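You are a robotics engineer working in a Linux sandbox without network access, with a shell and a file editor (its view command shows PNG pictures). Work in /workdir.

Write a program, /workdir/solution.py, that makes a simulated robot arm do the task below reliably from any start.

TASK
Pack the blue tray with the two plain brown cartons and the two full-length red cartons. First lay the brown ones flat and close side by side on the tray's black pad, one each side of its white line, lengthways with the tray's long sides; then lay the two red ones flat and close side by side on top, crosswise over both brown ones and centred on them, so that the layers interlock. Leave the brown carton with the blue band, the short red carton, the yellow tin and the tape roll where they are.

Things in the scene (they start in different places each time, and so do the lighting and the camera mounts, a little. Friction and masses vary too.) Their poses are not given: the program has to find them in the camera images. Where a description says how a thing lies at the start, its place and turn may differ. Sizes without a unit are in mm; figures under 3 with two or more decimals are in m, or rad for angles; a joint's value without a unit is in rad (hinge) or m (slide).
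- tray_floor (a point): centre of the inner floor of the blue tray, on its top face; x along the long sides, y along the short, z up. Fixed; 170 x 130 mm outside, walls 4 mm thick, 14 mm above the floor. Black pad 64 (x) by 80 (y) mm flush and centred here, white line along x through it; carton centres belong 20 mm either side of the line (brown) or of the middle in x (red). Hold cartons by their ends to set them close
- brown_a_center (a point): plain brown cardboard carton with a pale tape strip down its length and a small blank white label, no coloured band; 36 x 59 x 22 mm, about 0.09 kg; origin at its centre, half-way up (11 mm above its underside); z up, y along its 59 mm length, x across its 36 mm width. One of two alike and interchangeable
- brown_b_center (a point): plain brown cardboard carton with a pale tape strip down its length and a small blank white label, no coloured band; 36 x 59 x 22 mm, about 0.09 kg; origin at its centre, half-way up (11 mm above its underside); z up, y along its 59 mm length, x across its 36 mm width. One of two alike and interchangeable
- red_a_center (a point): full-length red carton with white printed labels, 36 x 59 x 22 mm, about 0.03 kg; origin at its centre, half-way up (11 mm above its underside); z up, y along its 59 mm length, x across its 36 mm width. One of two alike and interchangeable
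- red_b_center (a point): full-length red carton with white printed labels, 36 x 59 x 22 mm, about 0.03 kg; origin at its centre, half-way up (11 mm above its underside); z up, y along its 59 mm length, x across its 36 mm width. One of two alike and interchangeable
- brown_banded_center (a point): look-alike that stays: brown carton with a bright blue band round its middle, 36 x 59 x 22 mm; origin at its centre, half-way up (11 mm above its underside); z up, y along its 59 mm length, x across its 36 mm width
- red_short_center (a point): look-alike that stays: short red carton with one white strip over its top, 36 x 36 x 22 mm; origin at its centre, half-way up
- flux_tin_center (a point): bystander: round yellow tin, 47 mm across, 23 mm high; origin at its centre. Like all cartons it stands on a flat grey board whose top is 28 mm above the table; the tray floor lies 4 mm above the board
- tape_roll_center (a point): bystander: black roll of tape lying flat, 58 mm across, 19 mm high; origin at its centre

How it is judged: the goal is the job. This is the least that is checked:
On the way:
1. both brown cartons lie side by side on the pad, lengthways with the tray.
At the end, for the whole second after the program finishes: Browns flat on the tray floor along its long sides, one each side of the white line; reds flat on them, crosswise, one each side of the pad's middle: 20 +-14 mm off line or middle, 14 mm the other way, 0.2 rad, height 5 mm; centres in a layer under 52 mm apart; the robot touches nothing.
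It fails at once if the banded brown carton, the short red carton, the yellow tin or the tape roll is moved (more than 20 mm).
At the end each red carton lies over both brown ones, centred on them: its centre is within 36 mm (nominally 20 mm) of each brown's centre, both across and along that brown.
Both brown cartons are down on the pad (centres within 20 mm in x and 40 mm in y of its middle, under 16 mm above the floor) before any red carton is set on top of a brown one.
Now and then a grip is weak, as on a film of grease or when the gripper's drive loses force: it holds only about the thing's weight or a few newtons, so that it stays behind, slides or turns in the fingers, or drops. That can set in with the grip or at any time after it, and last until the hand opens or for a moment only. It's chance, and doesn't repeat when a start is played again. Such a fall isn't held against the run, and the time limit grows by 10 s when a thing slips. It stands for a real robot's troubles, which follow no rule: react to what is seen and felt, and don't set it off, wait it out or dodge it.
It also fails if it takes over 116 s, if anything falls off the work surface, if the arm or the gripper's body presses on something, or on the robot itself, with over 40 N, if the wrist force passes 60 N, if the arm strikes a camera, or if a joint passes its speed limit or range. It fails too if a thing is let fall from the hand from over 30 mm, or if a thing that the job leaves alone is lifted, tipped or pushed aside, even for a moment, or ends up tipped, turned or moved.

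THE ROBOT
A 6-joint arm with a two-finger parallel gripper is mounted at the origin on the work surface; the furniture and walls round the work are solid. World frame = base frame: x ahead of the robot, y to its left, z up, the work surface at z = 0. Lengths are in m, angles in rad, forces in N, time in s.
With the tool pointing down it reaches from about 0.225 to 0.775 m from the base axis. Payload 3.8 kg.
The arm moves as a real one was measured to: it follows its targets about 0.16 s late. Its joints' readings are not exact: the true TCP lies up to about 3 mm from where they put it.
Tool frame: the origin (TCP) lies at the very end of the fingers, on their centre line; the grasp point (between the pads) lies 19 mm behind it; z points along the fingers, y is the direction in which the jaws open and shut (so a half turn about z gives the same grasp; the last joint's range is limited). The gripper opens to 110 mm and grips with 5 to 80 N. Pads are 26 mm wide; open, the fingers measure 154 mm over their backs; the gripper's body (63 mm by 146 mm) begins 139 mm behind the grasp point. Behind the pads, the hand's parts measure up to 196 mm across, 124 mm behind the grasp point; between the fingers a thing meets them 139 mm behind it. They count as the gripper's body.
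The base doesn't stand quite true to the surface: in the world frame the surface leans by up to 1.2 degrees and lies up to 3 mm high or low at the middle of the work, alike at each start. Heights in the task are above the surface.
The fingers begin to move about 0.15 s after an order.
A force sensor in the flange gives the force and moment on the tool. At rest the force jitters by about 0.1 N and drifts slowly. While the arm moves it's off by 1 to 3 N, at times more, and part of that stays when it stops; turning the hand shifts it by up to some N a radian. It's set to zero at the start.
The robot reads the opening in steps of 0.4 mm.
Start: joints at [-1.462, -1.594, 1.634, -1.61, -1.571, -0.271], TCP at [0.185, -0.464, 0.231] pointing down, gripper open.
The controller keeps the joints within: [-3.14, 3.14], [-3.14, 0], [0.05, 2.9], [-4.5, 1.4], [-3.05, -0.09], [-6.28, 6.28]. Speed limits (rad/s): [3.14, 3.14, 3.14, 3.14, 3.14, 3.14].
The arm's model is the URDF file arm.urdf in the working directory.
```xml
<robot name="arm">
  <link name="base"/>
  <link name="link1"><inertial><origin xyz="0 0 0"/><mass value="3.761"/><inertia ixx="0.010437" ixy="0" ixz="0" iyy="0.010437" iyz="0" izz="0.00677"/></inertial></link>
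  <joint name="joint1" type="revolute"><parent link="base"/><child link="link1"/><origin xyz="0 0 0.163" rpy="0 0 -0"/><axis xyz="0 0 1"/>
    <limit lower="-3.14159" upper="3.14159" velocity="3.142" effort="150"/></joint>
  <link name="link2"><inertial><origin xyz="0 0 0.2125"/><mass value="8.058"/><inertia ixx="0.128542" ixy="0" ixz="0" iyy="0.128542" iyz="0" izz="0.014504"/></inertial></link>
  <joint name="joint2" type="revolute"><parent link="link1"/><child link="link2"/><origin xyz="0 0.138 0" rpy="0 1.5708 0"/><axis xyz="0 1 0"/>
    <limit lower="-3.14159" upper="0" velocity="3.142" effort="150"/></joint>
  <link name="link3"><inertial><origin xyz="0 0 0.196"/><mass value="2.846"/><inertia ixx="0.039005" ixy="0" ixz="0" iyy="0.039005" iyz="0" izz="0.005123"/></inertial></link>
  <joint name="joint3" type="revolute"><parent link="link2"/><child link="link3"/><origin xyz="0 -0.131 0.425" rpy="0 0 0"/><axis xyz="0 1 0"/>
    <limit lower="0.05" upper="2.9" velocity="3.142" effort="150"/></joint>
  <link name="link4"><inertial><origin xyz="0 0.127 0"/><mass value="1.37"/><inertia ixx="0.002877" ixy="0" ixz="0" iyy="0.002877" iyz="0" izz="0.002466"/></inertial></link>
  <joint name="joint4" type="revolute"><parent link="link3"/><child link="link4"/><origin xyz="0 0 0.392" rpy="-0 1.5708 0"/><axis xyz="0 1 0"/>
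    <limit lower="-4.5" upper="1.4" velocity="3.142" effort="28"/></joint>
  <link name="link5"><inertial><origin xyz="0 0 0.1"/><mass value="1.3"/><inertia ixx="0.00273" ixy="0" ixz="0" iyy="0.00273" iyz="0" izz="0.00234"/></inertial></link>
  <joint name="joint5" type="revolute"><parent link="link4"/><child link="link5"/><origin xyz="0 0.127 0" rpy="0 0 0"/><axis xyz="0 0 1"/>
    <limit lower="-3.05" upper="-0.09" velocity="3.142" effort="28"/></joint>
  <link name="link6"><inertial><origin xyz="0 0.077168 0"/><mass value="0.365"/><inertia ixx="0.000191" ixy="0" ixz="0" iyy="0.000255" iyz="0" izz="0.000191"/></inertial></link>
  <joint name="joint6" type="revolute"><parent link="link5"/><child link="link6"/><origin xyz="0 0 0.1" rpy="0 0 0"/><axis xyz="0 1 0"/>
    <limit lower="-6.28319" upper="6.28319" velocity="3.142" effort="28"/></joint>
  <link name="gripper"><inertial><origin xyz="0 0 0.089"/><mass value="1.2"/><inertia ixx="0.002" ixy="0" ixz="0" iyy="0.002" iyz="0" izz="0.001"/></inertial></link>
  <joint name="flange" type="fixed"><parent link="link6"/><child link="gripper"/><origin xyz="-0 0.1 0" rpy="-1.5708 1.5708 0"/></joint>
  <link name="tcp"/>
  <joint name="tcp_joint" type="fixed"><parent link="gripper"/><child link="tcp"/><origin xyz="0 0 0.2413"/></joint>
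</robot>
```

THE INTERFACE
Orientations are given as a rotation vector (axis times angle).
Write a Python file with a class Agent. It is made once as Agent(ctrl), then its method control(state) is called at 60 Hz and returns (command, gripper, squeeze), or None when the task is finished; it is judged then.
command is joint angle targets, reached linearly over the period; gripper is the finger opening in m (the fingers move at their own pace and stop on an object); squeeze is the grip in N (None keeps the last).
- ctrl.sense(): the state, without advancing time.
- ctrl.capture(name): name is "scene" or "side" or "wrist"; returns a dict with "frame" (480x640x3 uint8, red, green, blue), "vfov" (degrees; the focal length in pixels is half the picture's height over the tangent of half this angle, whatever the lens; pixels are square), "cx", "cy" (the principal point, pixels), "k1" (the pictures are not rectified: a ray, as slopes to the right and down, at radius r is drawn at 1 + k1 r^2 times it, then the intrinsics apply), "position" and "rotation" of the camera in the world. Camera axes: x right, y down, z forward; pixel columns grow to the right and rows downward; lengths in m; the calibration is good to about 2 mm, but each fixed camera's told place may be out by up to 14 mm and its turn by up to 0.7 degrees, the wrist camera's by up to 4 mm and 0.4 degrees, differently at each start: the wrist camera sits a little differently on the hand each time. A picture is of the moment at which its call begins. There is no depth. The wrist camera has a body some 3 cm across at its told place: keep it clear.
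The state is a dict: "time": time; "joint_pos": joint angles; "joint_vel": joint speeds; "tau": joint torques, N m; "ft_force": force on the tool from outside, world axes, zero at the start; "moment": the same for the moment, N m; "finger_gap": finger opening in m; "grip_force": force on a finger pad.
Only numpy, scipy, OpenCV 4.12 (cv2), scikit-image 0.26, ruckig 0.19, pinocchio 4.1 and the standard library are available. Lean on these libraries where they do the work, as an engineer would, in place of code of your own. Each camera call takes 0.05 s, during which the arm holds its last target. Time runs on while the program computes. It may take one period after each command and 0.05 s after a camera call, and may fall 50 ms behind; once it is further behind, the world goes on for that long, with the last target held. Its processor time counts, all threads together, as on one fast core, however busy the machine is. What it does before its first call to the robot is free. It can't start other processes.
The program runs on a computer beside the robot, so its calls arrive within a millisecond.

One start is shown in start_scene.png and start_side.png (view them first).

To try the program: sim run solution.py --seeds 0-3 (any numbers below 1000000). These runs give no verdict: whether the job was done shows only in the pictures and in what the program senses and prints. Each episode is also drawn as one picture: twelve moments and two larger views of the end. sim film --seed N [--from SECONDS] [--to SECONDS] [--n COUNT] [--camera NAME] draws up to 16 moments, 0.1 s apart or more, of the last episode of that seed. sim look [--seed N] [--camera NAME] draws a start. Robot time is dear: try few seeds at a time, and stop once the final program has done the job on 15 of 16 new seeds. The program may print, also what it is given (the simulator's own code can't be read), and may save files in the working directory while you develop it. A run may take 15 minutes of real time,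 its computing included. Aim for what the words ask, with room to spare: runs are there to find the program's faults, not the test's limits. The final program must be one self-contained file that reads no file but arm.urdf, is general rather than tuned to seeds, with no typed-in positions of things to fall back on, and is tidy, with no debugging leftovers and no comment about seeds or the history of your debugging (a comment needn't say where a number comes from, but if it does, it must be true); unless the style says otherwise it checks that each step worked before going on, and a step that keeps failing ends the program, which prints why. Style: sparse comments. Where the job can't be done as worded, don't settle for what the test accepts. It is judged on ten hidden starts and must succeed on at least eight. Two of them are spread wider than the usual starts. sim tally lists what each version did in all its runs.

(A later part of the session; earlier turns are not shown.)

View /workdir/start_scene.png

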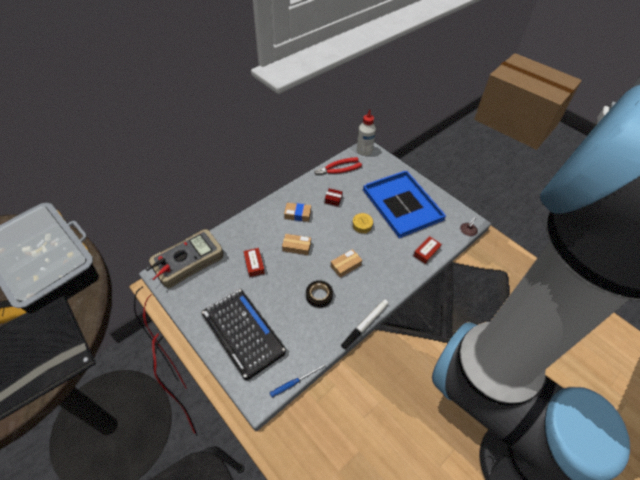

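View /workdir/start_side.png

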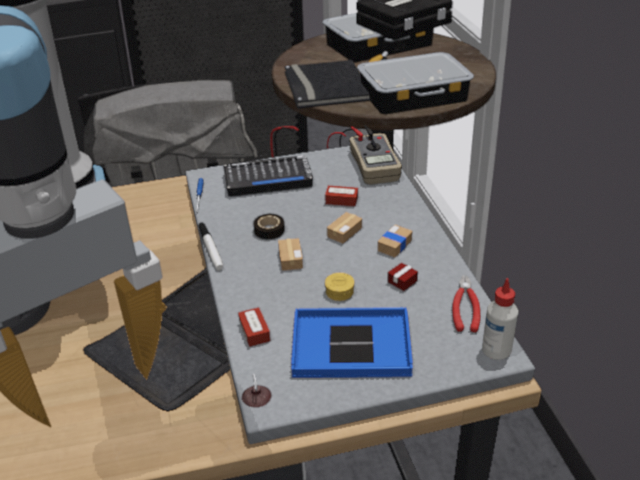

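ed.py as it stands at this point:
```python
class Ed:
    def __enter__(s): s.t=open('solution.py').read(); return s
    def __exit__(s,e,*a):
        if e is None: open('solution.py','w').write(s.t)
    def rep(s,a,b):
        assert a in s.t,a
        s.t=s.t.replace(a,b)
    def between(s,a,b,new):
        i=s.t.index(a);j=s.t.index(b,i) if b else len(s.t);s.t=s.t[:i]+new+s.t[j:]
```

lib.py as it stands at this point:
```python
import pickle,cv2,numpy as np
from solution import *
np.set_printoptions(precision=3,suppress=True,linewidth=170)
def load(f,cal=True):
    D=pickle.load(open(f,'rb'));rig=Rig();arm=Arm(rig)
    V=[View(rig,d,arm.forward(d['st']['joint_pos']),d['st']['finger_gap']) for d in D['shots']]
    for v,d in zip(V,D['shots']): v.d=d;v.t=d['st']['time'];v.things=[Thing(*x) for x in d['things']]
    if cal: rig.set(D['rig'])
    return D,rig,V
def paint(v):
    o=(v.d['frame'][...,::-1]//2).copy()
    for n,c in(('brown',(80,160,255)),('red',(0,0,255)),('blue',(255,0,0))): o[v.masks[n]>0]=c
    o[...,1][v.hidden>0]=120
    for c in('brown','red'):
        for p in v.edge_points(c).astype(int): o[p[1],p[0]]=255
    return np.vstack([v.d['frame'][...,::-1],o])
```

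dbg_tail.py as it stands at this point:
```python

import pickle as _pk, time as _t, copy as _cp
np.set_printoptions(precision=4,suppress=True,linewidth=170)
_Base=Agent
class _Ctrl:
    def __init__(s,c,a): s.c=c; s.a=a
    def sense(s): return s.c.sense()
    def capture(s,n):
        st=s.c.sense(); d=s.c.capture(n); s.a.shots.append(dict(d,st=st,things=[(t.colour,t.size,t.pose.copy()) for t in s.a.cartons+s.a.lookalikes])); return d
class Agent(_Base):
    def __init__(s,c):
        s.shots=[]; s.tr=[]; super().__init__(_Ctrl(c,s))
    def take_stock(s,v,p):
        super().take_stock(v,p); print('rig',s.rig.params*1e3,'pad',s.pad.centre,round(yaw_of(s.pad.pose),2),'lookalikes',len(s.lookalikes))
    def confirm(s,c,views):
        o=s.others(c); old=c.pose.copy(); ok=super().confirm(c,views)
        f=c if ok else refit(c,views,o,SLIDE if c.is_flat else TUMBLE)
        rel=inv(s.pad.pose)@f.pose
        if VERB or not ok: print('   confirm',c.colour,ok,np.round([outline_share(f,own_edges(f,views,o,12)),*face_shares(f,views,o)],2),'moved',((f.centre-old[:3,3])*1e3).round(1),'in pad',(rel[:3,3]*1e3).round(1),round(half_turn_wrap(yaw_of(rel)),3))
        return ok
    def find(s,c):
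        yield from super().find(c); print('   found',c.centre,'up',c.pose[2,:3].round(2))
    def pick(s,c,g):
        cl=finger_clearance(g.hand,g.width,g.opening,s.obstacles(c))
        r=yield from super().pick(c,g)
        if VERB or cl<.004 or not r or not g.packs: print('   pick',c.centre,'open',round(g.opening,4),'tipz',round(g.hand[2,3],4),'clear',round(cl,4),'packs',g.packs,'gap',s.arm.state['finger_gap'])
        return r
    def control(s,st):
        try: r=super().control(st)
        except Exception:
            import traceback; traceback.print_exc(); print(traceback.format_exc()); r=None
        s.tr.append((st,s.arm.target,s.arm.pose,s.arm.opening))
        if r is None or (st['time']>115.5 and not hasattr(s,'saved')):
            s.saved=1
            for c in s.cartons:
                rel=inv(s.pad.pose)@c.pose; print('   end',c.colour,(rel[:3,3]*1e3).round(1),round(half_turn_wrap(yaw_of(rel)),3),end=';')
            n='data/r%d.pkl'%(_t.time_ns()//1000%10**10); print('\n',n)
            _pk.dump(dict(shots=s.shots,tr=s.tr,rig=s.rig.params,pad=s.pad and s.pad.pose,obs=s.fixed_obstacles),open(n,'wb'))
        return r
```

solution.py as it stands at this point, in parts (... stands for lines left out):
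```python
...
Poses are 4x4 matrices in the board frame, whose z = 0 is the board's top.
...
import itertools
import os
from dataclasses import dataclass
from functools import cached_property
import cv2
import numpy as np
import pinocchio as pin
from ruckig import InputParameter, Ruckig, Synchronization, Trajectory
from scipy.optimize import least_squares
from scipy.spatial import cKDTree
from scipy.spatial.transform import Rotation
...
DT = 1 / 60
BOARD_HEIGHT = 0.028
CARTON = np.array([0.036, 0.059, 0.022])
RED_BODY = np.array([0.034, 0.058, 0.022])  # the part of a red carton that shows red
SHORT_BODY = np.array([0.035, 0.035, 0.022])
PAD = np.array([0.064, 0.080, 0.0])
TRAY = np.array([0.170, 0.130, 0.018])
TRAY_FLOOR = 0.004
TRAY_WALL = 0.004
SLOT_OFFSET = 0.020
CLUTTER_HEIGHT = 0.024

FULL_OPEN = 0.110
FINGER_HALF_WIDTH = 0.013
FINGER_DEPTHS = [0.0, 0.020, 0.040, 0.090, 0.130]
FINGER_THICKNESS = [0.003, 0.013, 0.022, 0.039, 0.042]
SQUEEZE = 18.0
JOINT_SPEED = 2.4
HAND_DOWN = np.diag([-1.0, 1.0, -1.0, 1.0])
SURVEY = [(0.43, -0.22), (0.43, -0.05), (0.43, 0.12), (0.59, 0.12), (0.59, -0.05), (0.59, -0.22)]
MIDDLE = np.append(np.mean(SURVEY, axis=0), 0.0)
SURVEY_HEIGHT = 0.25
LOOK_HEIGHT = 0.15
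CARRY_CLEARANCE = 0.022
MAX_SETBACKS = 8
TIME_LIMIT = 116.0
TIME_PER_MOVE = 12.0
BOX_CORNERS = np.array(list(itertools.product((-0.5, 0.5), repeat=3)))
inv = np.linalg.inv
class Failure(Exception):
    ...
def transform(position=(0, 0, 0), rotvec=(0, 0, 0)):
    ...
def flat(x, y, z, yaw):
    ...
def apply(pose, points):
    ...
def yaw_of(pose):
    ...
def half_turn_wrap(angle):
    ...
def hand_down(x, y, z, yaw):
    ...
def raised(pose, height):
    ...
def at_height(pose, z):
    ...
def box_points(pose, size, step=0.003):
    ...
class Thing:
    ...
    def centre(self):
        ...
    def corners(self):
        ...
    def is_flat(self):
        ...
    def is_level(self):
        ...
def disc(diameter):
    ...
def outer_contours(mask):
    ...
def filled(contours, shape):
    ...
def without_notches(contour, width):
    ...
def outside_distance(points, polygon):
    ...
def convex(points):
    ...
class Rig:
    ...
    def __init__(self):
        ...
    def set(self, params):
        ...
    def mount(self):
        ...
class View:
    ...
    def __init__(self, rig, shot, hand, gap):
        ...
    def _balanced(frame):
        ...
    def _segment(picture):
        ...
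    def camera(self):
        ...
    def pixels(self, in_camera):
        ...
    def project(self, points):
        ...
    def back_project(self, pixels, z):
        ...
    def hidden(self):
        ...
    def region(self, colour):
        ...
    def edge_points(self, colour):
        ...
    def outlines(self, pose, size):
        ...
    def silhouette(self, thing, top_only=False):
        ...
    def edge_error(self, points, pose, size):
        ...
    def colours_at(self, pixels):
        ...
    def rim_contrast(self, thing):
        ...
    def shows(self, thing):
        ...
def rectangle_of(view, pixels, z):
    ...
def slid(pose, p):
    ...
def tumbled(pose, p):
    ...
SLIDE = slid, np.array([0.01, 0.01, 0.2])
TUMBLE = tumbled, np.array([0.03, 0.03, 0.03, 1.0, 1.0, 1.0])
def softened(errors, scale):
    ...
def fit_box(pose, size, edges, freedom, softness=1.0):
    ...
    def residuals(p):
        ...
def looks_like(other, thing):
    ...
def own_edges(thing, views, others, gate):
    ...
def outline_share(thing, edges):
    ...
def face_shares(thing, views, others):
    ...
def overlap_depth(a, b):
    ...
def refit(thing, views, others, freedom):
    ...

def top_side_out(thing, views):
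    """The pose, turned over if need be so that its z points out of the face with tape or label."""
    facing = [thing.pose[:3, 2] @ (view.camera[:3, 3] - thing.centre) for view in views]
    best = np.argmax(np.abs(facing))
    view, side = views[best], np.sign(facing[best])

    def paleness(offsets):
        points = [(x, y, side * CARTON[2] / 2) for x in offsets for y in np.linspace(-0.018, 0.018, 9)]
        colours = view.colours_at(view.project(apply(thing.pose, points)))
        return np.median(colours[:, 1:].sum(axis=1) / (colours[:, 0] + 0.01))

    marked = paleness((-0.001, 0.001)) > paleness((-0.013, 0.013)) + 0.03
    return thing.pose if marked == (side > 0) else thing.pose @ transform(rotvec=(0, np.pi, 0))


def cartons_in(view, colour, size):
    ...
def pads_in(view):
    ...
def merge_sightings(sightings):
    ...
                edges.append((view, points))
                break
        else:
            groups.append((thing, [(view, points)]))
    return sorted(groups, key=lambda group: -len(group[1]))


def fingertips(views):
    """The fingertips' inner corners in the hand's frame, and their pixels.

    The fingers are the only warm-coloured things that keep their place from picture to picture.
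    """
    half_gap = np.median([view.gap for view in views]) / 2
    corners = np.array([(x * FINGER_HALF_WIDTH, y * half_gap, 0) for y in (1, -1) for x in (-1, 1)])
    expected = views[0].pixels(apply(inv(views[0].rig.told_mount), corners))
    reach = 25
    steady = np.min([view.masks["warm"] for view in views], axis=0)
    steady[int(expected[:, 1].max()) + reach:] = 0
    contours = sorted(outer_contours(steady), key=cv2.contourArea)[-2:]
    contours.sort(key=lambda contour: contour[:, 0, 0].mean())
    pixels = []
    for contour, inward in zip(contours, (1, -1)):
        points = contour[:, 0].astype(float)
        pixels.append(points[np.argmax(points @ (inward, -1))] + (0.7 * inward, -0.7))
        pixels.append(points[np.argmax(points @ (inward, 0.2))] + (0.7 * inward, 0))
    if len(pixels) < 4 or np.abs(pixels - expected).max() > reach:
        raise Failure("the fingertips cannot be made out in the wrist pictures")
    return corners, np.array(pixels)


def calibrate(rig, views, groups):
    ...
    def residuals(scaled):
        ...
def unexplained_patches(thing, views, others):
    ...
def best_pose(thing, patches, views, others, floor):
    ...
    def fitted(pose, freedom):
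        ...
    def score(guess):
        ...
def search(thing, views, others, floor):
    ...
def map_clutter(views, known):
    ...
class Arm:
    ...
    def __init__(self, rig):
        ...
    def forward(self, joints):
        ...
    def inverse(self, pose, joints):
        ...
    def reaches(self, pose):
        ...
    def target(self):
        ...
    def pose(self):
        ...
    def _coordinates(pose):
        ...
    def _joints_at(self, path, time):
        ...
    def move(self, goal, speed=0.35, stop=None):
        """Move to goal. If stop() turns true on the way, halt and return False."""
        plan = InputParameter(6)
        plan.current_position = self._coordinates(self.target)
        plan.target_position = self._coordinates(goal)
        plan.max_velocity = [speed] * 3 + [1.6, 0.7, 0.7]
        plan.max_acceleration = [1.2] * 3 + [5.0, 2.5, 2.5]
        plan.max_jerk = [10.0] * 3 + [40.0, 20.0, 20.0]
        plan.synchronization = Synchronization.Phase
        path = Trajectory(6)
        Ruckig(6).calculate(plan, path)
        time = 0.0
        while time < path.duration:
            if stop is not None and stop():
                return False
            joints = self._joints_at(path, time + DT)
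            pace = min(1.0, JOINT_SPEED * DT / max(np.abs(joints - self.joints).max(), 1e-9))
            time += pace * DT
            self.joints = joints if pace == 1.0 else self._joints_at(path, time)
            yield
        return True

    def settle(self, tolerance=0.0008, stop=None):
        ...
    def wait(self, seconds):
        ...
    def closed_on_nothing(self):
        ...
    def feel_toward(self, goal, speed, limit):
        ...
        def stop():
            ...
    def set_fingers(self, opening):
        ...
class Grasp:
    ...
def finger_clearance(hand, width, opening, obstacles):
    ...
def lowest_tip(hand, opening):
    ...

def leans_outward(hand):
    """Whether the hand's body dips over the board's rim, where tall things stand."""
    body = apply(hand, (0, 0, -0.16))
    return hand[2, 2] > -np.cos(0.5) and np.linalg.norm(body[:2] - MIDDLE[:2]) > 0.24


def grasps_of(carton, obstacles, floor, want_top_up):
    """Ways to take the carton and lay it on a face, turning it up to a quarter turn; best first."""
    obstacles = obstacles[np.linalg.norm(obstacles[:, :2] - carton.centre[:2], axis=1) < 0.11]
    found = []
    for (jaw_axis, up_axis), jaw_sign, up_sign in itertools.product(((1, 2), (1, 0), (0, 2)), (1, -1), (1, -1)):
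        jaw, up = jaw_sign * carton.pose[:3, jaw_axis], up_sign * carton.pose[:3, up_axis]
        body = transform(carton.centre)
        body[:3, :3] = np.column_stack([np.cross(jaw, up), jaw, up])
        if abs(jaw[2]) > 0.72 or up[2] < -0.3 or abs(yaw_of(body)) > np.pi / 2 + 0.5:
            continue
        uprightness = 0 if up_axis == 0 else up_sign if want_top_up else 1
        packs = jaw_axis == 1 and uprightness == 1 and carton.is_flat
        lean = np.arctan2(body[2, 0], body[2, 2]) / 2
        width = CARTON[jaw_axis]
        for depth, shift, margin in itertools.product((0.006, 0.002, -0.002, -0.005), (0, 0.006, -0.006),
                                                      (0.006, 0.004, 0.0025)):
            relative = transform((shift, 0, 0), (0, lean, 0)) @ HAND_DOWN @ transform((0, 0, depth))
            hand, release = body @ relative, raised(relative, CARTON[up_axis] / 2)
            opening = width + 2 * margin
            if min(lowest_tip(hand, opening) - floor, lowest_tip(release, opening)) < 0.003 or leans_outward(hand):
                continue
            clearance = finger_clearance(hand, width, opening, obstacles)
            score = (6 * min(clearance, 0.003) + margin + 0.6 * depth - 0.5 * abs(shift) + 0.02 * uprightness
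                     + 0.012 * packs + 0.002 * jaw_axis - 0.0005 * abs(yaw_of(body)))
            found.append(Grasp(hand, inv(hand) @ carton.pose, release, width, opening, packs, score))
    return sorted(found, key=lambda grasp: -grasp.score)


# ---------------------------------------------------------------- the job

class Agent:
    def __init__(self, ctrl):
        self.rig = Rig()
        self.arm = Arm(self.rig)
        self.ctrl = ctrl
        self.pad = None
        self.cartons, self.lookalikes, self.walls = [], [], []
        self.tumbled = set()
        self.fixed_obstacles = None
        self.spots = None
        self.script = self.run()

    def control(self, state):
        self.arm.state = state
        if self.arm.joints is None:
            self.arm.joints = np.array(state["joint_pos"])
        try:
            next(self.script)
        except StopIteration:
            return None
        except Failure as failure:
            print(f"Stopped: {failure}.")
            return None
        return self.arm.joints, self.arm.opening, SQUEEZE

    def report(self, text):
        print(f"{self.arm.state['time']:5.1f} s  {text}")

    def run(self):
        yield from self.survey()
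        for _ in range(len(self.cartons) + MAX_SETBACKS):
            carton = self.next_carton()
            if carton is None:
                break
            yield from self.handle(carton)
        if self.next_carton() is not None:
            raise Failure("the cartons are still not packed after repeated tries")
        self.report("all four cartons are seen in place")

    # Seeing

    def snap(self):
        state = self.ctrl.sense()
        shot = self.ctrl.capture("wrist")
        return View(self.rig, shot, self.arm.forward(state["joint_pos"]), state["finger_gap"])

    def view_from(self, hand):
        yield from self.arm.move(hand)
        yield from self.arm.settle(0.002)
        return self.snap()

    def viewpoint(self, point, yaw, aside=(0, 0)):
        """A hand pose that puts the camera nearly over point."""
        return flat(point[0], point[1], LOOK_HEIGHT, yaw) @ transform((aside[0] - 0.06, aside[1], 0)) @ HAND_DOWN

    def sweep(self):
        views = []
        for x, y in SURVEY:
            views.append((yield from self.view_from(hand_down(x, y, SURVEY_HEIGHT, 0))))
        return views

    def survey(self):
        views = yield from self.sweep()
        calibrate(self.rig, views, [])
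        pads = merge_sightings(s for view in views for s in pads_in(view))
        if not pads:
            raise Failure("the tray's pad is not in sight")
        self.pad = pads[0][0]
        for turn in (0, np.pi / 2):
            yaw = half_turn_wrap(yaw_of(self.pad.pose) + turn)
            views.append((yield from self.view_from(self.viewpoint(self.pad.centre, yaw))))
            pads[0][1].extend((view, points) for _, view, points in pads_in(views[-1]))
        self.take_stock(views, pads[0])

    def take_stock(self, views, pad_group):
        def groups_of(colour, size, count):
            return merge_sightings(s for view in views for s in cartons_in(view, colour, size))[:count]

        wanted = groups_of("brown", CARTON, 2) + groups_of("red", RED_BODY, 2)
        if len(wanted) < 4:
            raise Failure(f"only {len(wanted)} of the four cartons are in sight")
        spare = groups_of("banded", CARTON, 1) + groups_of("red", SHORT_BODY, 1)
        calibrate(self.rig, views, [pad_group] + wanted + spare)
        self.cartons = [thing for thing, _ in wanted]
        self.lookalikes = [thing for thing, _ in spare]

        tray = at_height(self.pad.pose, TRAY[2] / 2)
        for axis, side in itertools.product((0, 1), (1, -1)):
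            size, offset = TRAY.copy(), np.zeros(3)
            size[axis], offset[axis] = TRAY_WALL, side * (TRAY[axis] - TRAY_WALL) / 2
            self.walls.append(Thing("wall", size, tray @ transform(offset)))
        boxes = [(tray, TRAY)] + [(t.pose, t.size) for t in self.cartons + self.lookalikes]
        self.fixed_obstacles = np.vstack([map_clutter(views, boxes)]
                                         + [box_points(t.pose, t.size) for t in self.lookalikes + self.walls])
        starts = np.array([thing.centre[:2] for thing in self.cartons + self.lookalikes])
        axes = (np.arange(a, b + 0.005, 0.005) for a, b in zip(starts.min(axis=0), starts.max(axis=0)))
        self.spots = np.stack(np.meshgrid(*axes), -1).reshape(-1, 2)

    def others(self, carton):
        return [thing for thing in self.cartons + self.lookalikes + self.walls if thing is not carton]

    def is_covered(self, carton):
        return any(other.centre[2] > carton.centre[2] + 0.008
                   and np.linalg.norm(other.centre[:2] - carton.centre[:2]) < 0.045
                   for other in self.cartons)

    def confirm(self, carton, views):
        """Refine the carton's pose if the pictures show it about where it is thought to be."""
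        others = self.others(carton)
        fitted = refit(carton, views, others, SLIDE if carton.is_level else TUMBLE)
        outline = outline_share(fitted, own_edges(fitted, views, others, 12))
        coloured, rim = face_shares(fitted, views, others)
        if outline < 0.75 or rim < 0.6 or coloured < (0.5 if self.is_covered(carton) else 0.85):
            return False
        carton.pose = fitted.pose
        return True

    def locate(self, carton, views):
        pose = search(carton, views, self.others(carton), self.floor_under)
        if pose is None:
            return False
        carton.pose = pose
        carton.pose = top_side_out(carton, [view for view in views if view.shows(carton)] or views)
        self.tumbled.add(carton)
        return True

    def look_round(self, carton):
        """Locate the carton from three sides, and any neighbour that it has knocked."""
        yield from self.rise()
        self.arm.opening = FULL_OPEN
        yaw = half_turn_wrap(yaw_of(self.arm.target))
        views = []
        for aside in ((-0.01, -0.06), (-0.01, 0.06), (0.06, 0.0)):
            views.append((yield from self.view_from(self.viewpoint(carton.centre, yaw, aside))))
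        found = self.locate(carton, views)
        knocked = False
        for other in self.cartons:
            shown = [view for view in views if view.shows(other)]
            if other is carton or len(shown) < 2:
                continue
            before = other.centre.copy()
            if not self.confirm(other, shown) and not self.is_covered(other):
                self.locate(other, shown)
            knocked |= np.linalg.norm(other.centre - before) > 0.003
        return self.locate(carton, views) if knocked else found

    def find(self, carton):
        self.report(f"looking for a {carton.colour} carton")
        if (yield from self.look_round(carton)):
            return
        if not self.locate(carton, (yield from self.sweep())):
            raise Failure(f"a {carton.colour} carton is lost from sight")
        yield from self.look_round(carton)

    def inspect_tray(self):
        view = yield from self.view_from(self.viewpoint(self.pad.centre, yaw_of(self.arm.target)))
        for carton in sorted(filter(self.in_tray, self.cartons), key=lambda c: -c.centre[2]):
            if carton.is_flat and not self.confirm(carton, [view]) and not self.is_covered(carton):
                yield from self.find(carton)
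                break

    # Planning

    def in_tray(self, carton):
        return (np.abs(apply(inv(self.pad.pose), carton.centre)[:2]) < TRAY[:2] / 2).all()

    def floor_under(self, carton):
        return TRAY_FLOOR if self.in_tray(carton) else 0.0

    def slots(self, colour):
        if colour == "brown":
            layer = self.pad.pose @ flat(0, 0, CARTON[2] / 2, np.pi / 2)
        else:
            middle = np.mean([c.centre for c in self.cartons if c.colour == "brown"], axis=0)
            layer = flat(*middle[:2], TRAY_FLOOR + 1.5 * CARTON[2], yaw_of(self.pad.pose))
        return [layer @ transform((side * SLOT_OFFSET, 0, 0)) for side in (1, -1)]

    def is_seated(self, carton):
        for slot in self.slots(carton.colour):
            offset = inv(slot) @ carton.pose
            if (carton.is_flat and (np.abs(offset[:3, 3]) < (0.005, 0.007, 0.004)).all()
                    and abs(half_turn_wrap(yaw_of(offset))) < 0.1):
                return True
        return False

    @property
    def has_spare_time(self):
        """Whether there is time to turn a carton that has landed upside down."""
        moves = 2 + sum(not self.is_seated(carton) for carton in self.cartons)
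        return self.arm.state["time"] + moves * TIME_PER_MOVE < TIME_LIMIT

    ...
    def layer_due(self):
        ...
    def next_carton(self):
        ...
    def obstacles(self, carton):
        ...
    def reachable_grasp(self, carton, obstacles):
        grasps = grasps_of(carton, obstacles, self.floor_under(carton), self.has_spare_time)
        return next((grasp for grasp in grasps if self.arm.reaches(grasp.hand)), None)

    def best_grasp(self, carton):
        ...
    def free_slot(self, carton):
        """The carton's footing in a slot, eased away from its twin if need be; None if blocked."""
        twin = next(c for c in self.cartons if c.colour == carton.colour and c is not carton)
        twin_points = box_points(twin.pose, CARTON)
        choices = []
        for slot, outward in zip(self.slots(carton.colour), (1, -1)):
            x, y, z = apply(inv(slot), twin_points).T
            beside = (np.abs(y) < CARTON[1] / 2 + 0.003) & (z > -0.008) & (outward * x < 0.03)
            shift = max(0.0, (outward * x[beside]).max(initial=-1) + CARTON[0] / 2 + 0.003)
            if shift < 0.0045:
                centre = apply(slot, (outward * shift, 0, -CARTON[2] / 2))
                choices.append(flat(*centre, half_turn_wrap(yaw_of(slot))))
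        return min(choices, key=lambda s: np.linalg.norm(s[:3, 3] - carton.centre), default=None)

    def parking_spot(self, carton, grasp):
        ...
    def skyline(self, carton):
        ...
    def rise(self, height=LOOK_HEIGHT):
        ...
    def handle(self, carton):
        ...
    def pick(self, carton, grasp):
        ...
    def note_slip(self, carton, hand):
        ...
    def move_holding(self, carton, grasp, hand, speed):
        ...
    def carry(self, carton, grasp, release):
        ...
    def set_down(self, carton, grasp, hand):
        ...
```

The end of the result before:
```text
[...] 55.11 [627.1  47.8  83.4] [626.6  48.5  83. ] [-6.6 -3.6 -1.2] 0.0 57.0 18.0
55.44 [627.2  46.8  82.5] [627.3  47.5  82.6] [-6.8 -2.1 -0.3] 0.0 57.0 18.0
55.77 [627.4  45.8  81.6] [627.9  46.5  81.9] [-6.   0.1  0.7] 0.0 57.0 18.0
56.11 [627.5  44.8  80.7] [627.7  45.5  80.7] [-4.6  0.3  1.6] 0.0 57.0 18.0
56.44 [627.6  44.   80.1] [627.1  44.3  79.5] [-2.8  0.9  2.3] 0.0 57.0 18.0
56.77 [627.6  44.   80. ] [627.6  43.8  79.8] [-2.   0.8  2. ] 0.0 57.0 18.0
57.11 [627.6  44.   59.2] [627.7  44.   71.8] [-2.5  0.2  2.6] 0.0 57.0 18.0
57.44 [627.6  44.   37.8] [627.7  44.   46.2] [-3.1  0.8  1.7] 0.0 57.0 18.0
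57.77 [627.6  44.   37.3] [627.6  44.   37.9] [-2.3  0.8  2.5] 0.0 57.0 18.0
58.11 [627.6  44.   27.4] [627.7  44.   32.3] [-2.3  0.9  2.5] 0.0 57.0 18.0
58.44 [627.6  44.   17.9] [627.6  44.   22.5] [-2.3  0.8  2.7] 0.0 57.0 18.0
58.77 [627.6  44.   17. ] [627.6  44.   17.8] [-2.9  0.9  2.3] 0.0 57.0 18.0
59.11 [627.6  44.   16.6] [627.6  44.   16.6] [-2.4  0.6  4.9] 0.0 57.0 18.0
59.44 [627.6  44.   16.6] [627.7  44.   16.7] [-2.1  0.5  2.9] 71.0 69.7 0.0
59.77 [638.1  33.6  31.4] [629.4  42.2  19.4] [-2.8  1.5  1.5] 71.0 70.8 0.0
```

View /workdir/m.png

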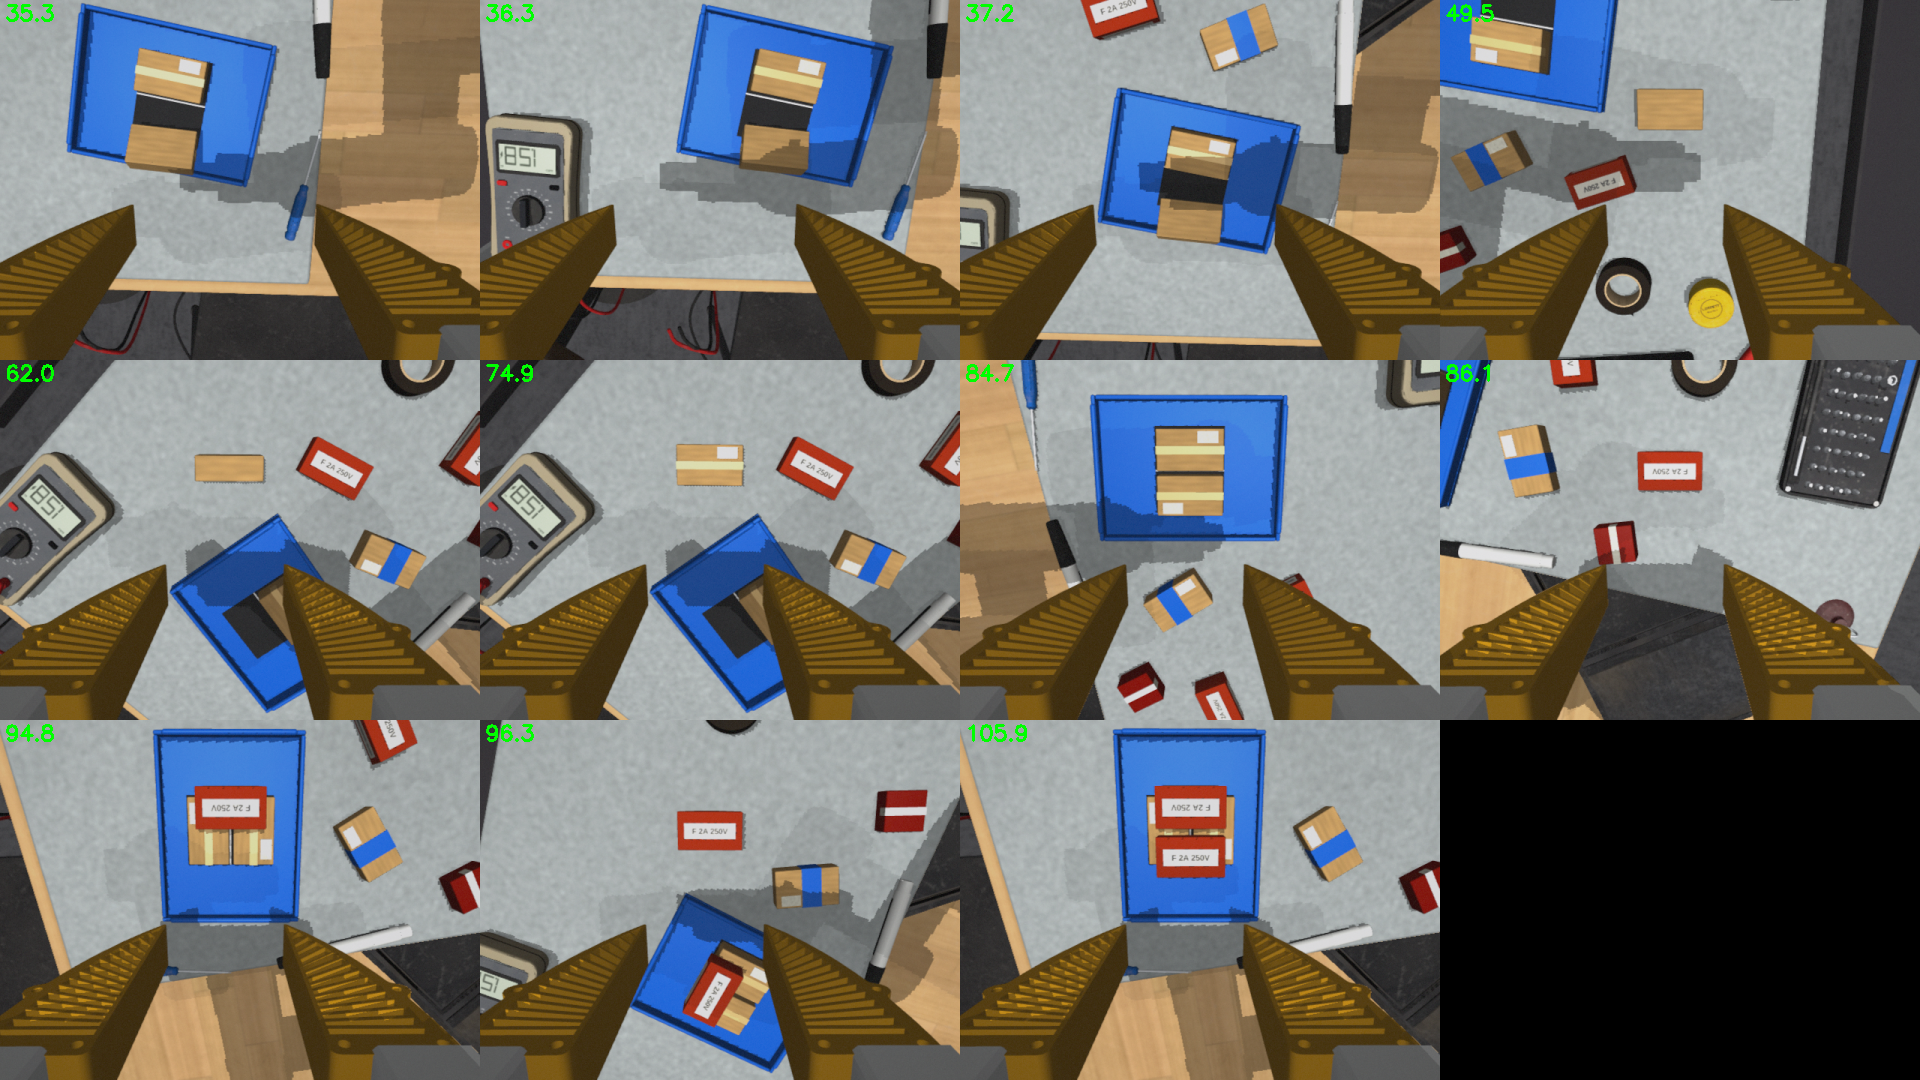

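```bash
cd /workdir; python3 - <<'E'
from ed import Ed
with Ed() as e:
    e.between('    def slots','    @property\n    def has_spare_time','''    def slots(self, carton):
        """The two slots of the carton's layer, x outward, each with how far its twin intrudes."""
        if carton.colour == "brown":
            layer = self.pad.pose @ flat(0, 0, CARTON[2] / 2, np.pi / 2)
        else:
            middle = np.mean([c.centre for c in self.cartons if c.colour == "brown"], axis=0)
            layer = flat(*middle[:2], TRAY_FLOOR + 1.5 * CARTON[2], yaw_of(self.pad.pose))
        twin = next(c for c in self.cartons if c.colour == carton.colour and c is not carton)
        twin_points = box_points(twin.pose, CARTON)
        for turn in (0, np.pi):
            slot = layer @ flat(0, 0, 0, turn) @ transform((SLOT_OFFSET, 0, 0))
            x, y, z = apply(inv(slot), twin_points).T
            beside = (np.abs(y) < CARTON[1] / 2 + LEAST_GAP) & (z > -0.008) & (x < 0.03)
            yield slot, max(0.0, x[beside].max(initial=-1) + CARTON[0] / 2 + LEAST_GAP)

    def is_seated(self, carton):
        for slot, intrusion in self.slots(carton):
            offset = inv(slot) @ carton.pose
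            x, y, z = offset[:3, 3]
            if (carton.is_flat and -0.004 < x < 0.004 + min(intrusion, MOST_EASING)
                    and abs(y) < 0.005 and abs(z) < 0.004 and abs(half_turn_wrap(yaw_of(offset))) < 0.08):
                return True
        return False

''')
    e.between('''        twin = next(c for c in self.cartons if c.colour == carton.colour and c is not carton)
        twin_points = box_points(twin.pose, CARTON)
        choices''','        return min(choices','''        choices = [flat(*apply(slot, (intrusion, 0, -CARTON[2] / 2)), half_turn_wrap(yaw_of(slot)))
                   for slot, intrusion in self.slots(carton) if intrusion < MOST_EASING]
''')
    e.rep('SLOT_OFFSET = 0.020\n','SLOT_OFFSET = 0.020\nLEAST_GAP = 0.003\nMOST_EASING = 0.006\n')
    e.rep('''        yaw = half_turn_wrap(yaw_of(self.arm.target))
        views = []''','''        yaw = yaw_of(self.arm.target)
        views = []''')
    e.rep('def grasps_of(carton, obstacles, floor, want_top_up):','def grasps_of(carton, obstacles, floor, want_top_up, wrist_yaw):')
    e.rep('0.0005 * abs(yaw_of(body)))','0.0004 * abs(yaw_of(body) - wrist_yaw))')
    e.rep('self.floor_under(carton), self.has_spare_time)','self.floor_under(carton), self.has_spare_time,\n                           yaw_of(self.arm.target))')
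    e.rep('[1.6, 0.7, 0.7]','[1.6, 1.0, 1.0]')
    e.between('''
    def paleness''','    return thing.pose if marked','''    face = [(x, y, side * CARTON[2] / 2)
            for x in np.linspace(-0.014, 0.014, 11) for y in np.linspace(-0.025, 0.025, 15)]
    colours = view.colours_at(view.project(apply(thing.pose, face)))
    plain, pale = np.percentile(colours[:, 1:].sum(axis=1) / (colours[:, 0] + 0.01), (30, 95))
    marked = pale > plain + 0.2
''')
    e.between('    def sweep','        calibrate(self.rig, views, [pad_group]','''    def sweep(self, yaw=0.0):
        views = []
        for x, y in SURVEY:
            views.append((yield from self.view_from(hand_down(x, y, SURVEY_HEIGHT, yaw))))
        return views

    def survey(self):
        views = yield from self.sweep()
        calibrate(self.rig, views, [])
        pads, wanted, spare = things_in(views)
        if not pads or len(wanted) < 4:
            views += yield from self.sweep(np.pi / 2)
            pads, wanted, spare = things_in(views)
        if not pads:
            raise Failure("the tray's pad is not in sight")
        if len(wanted) < 4:
            raise Failure(f"only {len(wanted)} of the four cartons are in sight")

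        self.pad = pads[0][0]
        for turn in (0, np.pi / 2):
            yaw = half_turn_wrap(yaw_of(self.pad.pose) + turn)
            views.append((yield from self.view_from(self.viewpoint(self.pad.centre, yaw))))
        self.take_stock(views)

    def take_stock(self, views):
        pads, wanted, spare = things_in(views)
''')
    e.rep('''        calibrate(self.rig, views, [pad_group] + wanted + spare)
''','''        calibrate(self.rig, views, pads + wanted + spare)
        self.pad = pads[0][0]
''')
    e.rep('def fingertips','''def things_in(views):
    """Groups of sightings of the pad, of the four cartons to pack, and of the two look-alikes."""
    def cartons(colour, size, count):
        return merge_sightings(s for view in views for s in cartons_in(view, colour, size))[:count]

    return (merge_sightings(s for view in views for s in pads_in(view))[:1],
            cartons("brown", CARTON, 2) + cartons("red", RED_BODY, 2),
            cartons("banded", CARTON, 1) + cartons("red", SHORT_BODY, 1))


def fingertips''')
s=open('dbg_tail.py').read()
s=s.replace("take_stock(s,v,p)","take_stock(s,v)").replace("take_stock(v,p)","take_stock(v)");open('dbg_tail.py','w').write(s)
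E
cat > off8.py <<'E'
from lib import *
import glob
rng=np.random.default_rng(0)
def deg(f,k):
    f=f.astype(np.float32)
    if k=='dim': f=f*.45+rng.normal(0,3,f.shape)
    if k=='bright': f=f*1.25
    if k=='haze': f=f*.78+45
    if k=='warm': f=f*[1.08,1,.86]
    if k=='cool': f=f*[.87,1,1.1]
    if k=='blur': f=cv2.GaussianBlur(f,(0,0),1.3)
    return f.clip(0,255).astype(np.uint8)
files=['r1366042675','r1659055722','r1938363327','r1433541500','r1435965190','r1463137734','r2302965798','r2028172774','r2394973882']
for f in files:
    D=pickle.load(open(f'data/{f}.pkl','rb'));out=[];ref=None
    for k in('none','dim','bright','haze','warm','cool','blur'):
        A=Agent(None);rig=A.rig
        try:
            V=[View(rig,dict(d,frame=deg(d['frame'],k)),A.arm.forward(d['st']['joint_pos']),d['st']['finger_gap']) for d in D['shots'][:8]]
            calibrate(rig,V[:6],[]);p,w,s=things_in(V[:6]);assert p and len(w)==4,(len(p),len(w))
            A.take_stock(V);P=apply(rig.board,np.array([c.centre for c in A.cartons+[A.pad]]))
            if ref is None: ref=P
            out.append('%s:%.1f/%d'%(k,np.linalg.norm(P[:,None]-ref,axis=2).min(1).max()*1e3,len(A.lookalikes)))
        except Exception as e: out.append(f'{k}:FAIL {e!r}')
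    print(f,*out)
    D,rig,V=load(f'data/{f}.pkl');out=[]
    for v in V[8:]:
        c=min(v.things[:4],key=lambda c:np.linalg.norm(c.centre[:2]-v.camera[:2,3]))
        if v.gap<.06 or not c.is_flat or np.linalg.norm(c.centre[:2]-v.camera[:2,3])>.03: continue
        face=[(x,y,.011*np.sign(c.pose[2,2])) for x in np.linspace(-.014,.014,11) for y in np.linspace(-.025,.025,15)]
        k=v.colours_at(v.project(apply(c.pose,face)));out.append(c.colour[0]+'%.2f'%np.diff(np.percentile(k[:,1:].sum(1)/(k[:,0]+.01),(30,95)))[0])
    print('    ',*out)
E
python3 off8.py
```

```text
r1366042675 none:0.0/2 dim:0.5/2 bright:0.1/2 haze:0.4/2 warm:0.1/2 cool:1.4/2 blur:1.5/2
     b0.62 b0.60 b0.65 r1.35 r1.36 r1.18 r1.36
r1659055722 none:0.0/2 dim:1.8/2 bright:0.5/2 haze:FAIL Failure('the fingertips cannot be made out in the wrist pictures') warm:1.4/2 cool:0.3/2 blur:2.9/2
     b0.71 b0.54 b0.61
r1938363327 none:0.0/2 dim:1.9/2 bright:0.4/2 haze:FAIL Failure('the fingertips cannot be made out in the wrist pictures') warm:0.1/2 cool:FAIL Failure('the fingertips cannot be made out in the wrist pictures') blur:3.1/2
     b0.68 b0.64 b0.67 b0.67 b0.63 r1.27 r1.25 r1.26 r1.32 r1.27
r1433541500 none:0.0/2 dim:0.9/2 bright:1.2/2 haze:1.7/2 warm:0.1/2 cool:1.2/2 blur:0.5/2
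     b0.61 b0.60 b0.58 r1.43 r1.44 r1.44 r1.45
r1435965190 none:0.0/2 dim:0.2/2 bright:0.1/2 haze:1.7/2 warm:0.2/2 cool:0.8/2 blur:1.3/2
     b0.67 b0.67 b0.72 b0.69 r1.27 b0.71 r1.46 r1.48
r1463137734 none:0.0/2 dim:0.2/2 bright:0.9/2 haze:1.3/2 warm:0.5/2 cool:0.2/2 blur:1.1/2
     b0.41 b0.58 b0.59 r1.34 r1.54 r1.56 r1.55
r2302965798 none:0.0/2 dim:0.4/2 bright:0.1/2 haze:0.6/2 warm:0.1/2 cool:0.8/2 blur:1.3/2
     b0.69 b0.68 b0.02 b0.75 b0.66 r1.48 r1.48 r1.50 r1.49
r2028172774 none:0.0/2 dim:1.0/2 bright:0.2/2 haze:1.7/2 warm:0.1/2 cool:1.0/2 blur:1.9/2
     b0.69 b0.69 b0.56 b0.04 b0.04 b0.70 r1.47 r1.49 r1.51 r1.48 r1.51
r2394973882 none:0.0/2 dim:0.9/2 bright:0.2/2 haze:1.4/2 warm:0.6/2 cool:0.0/2 blur:1.9/2
     b0.64 b0.73 b0.76 b0.73 r1.58 b0.83 r1.58 r0.09 r0.08 r1.30 r1.59
```

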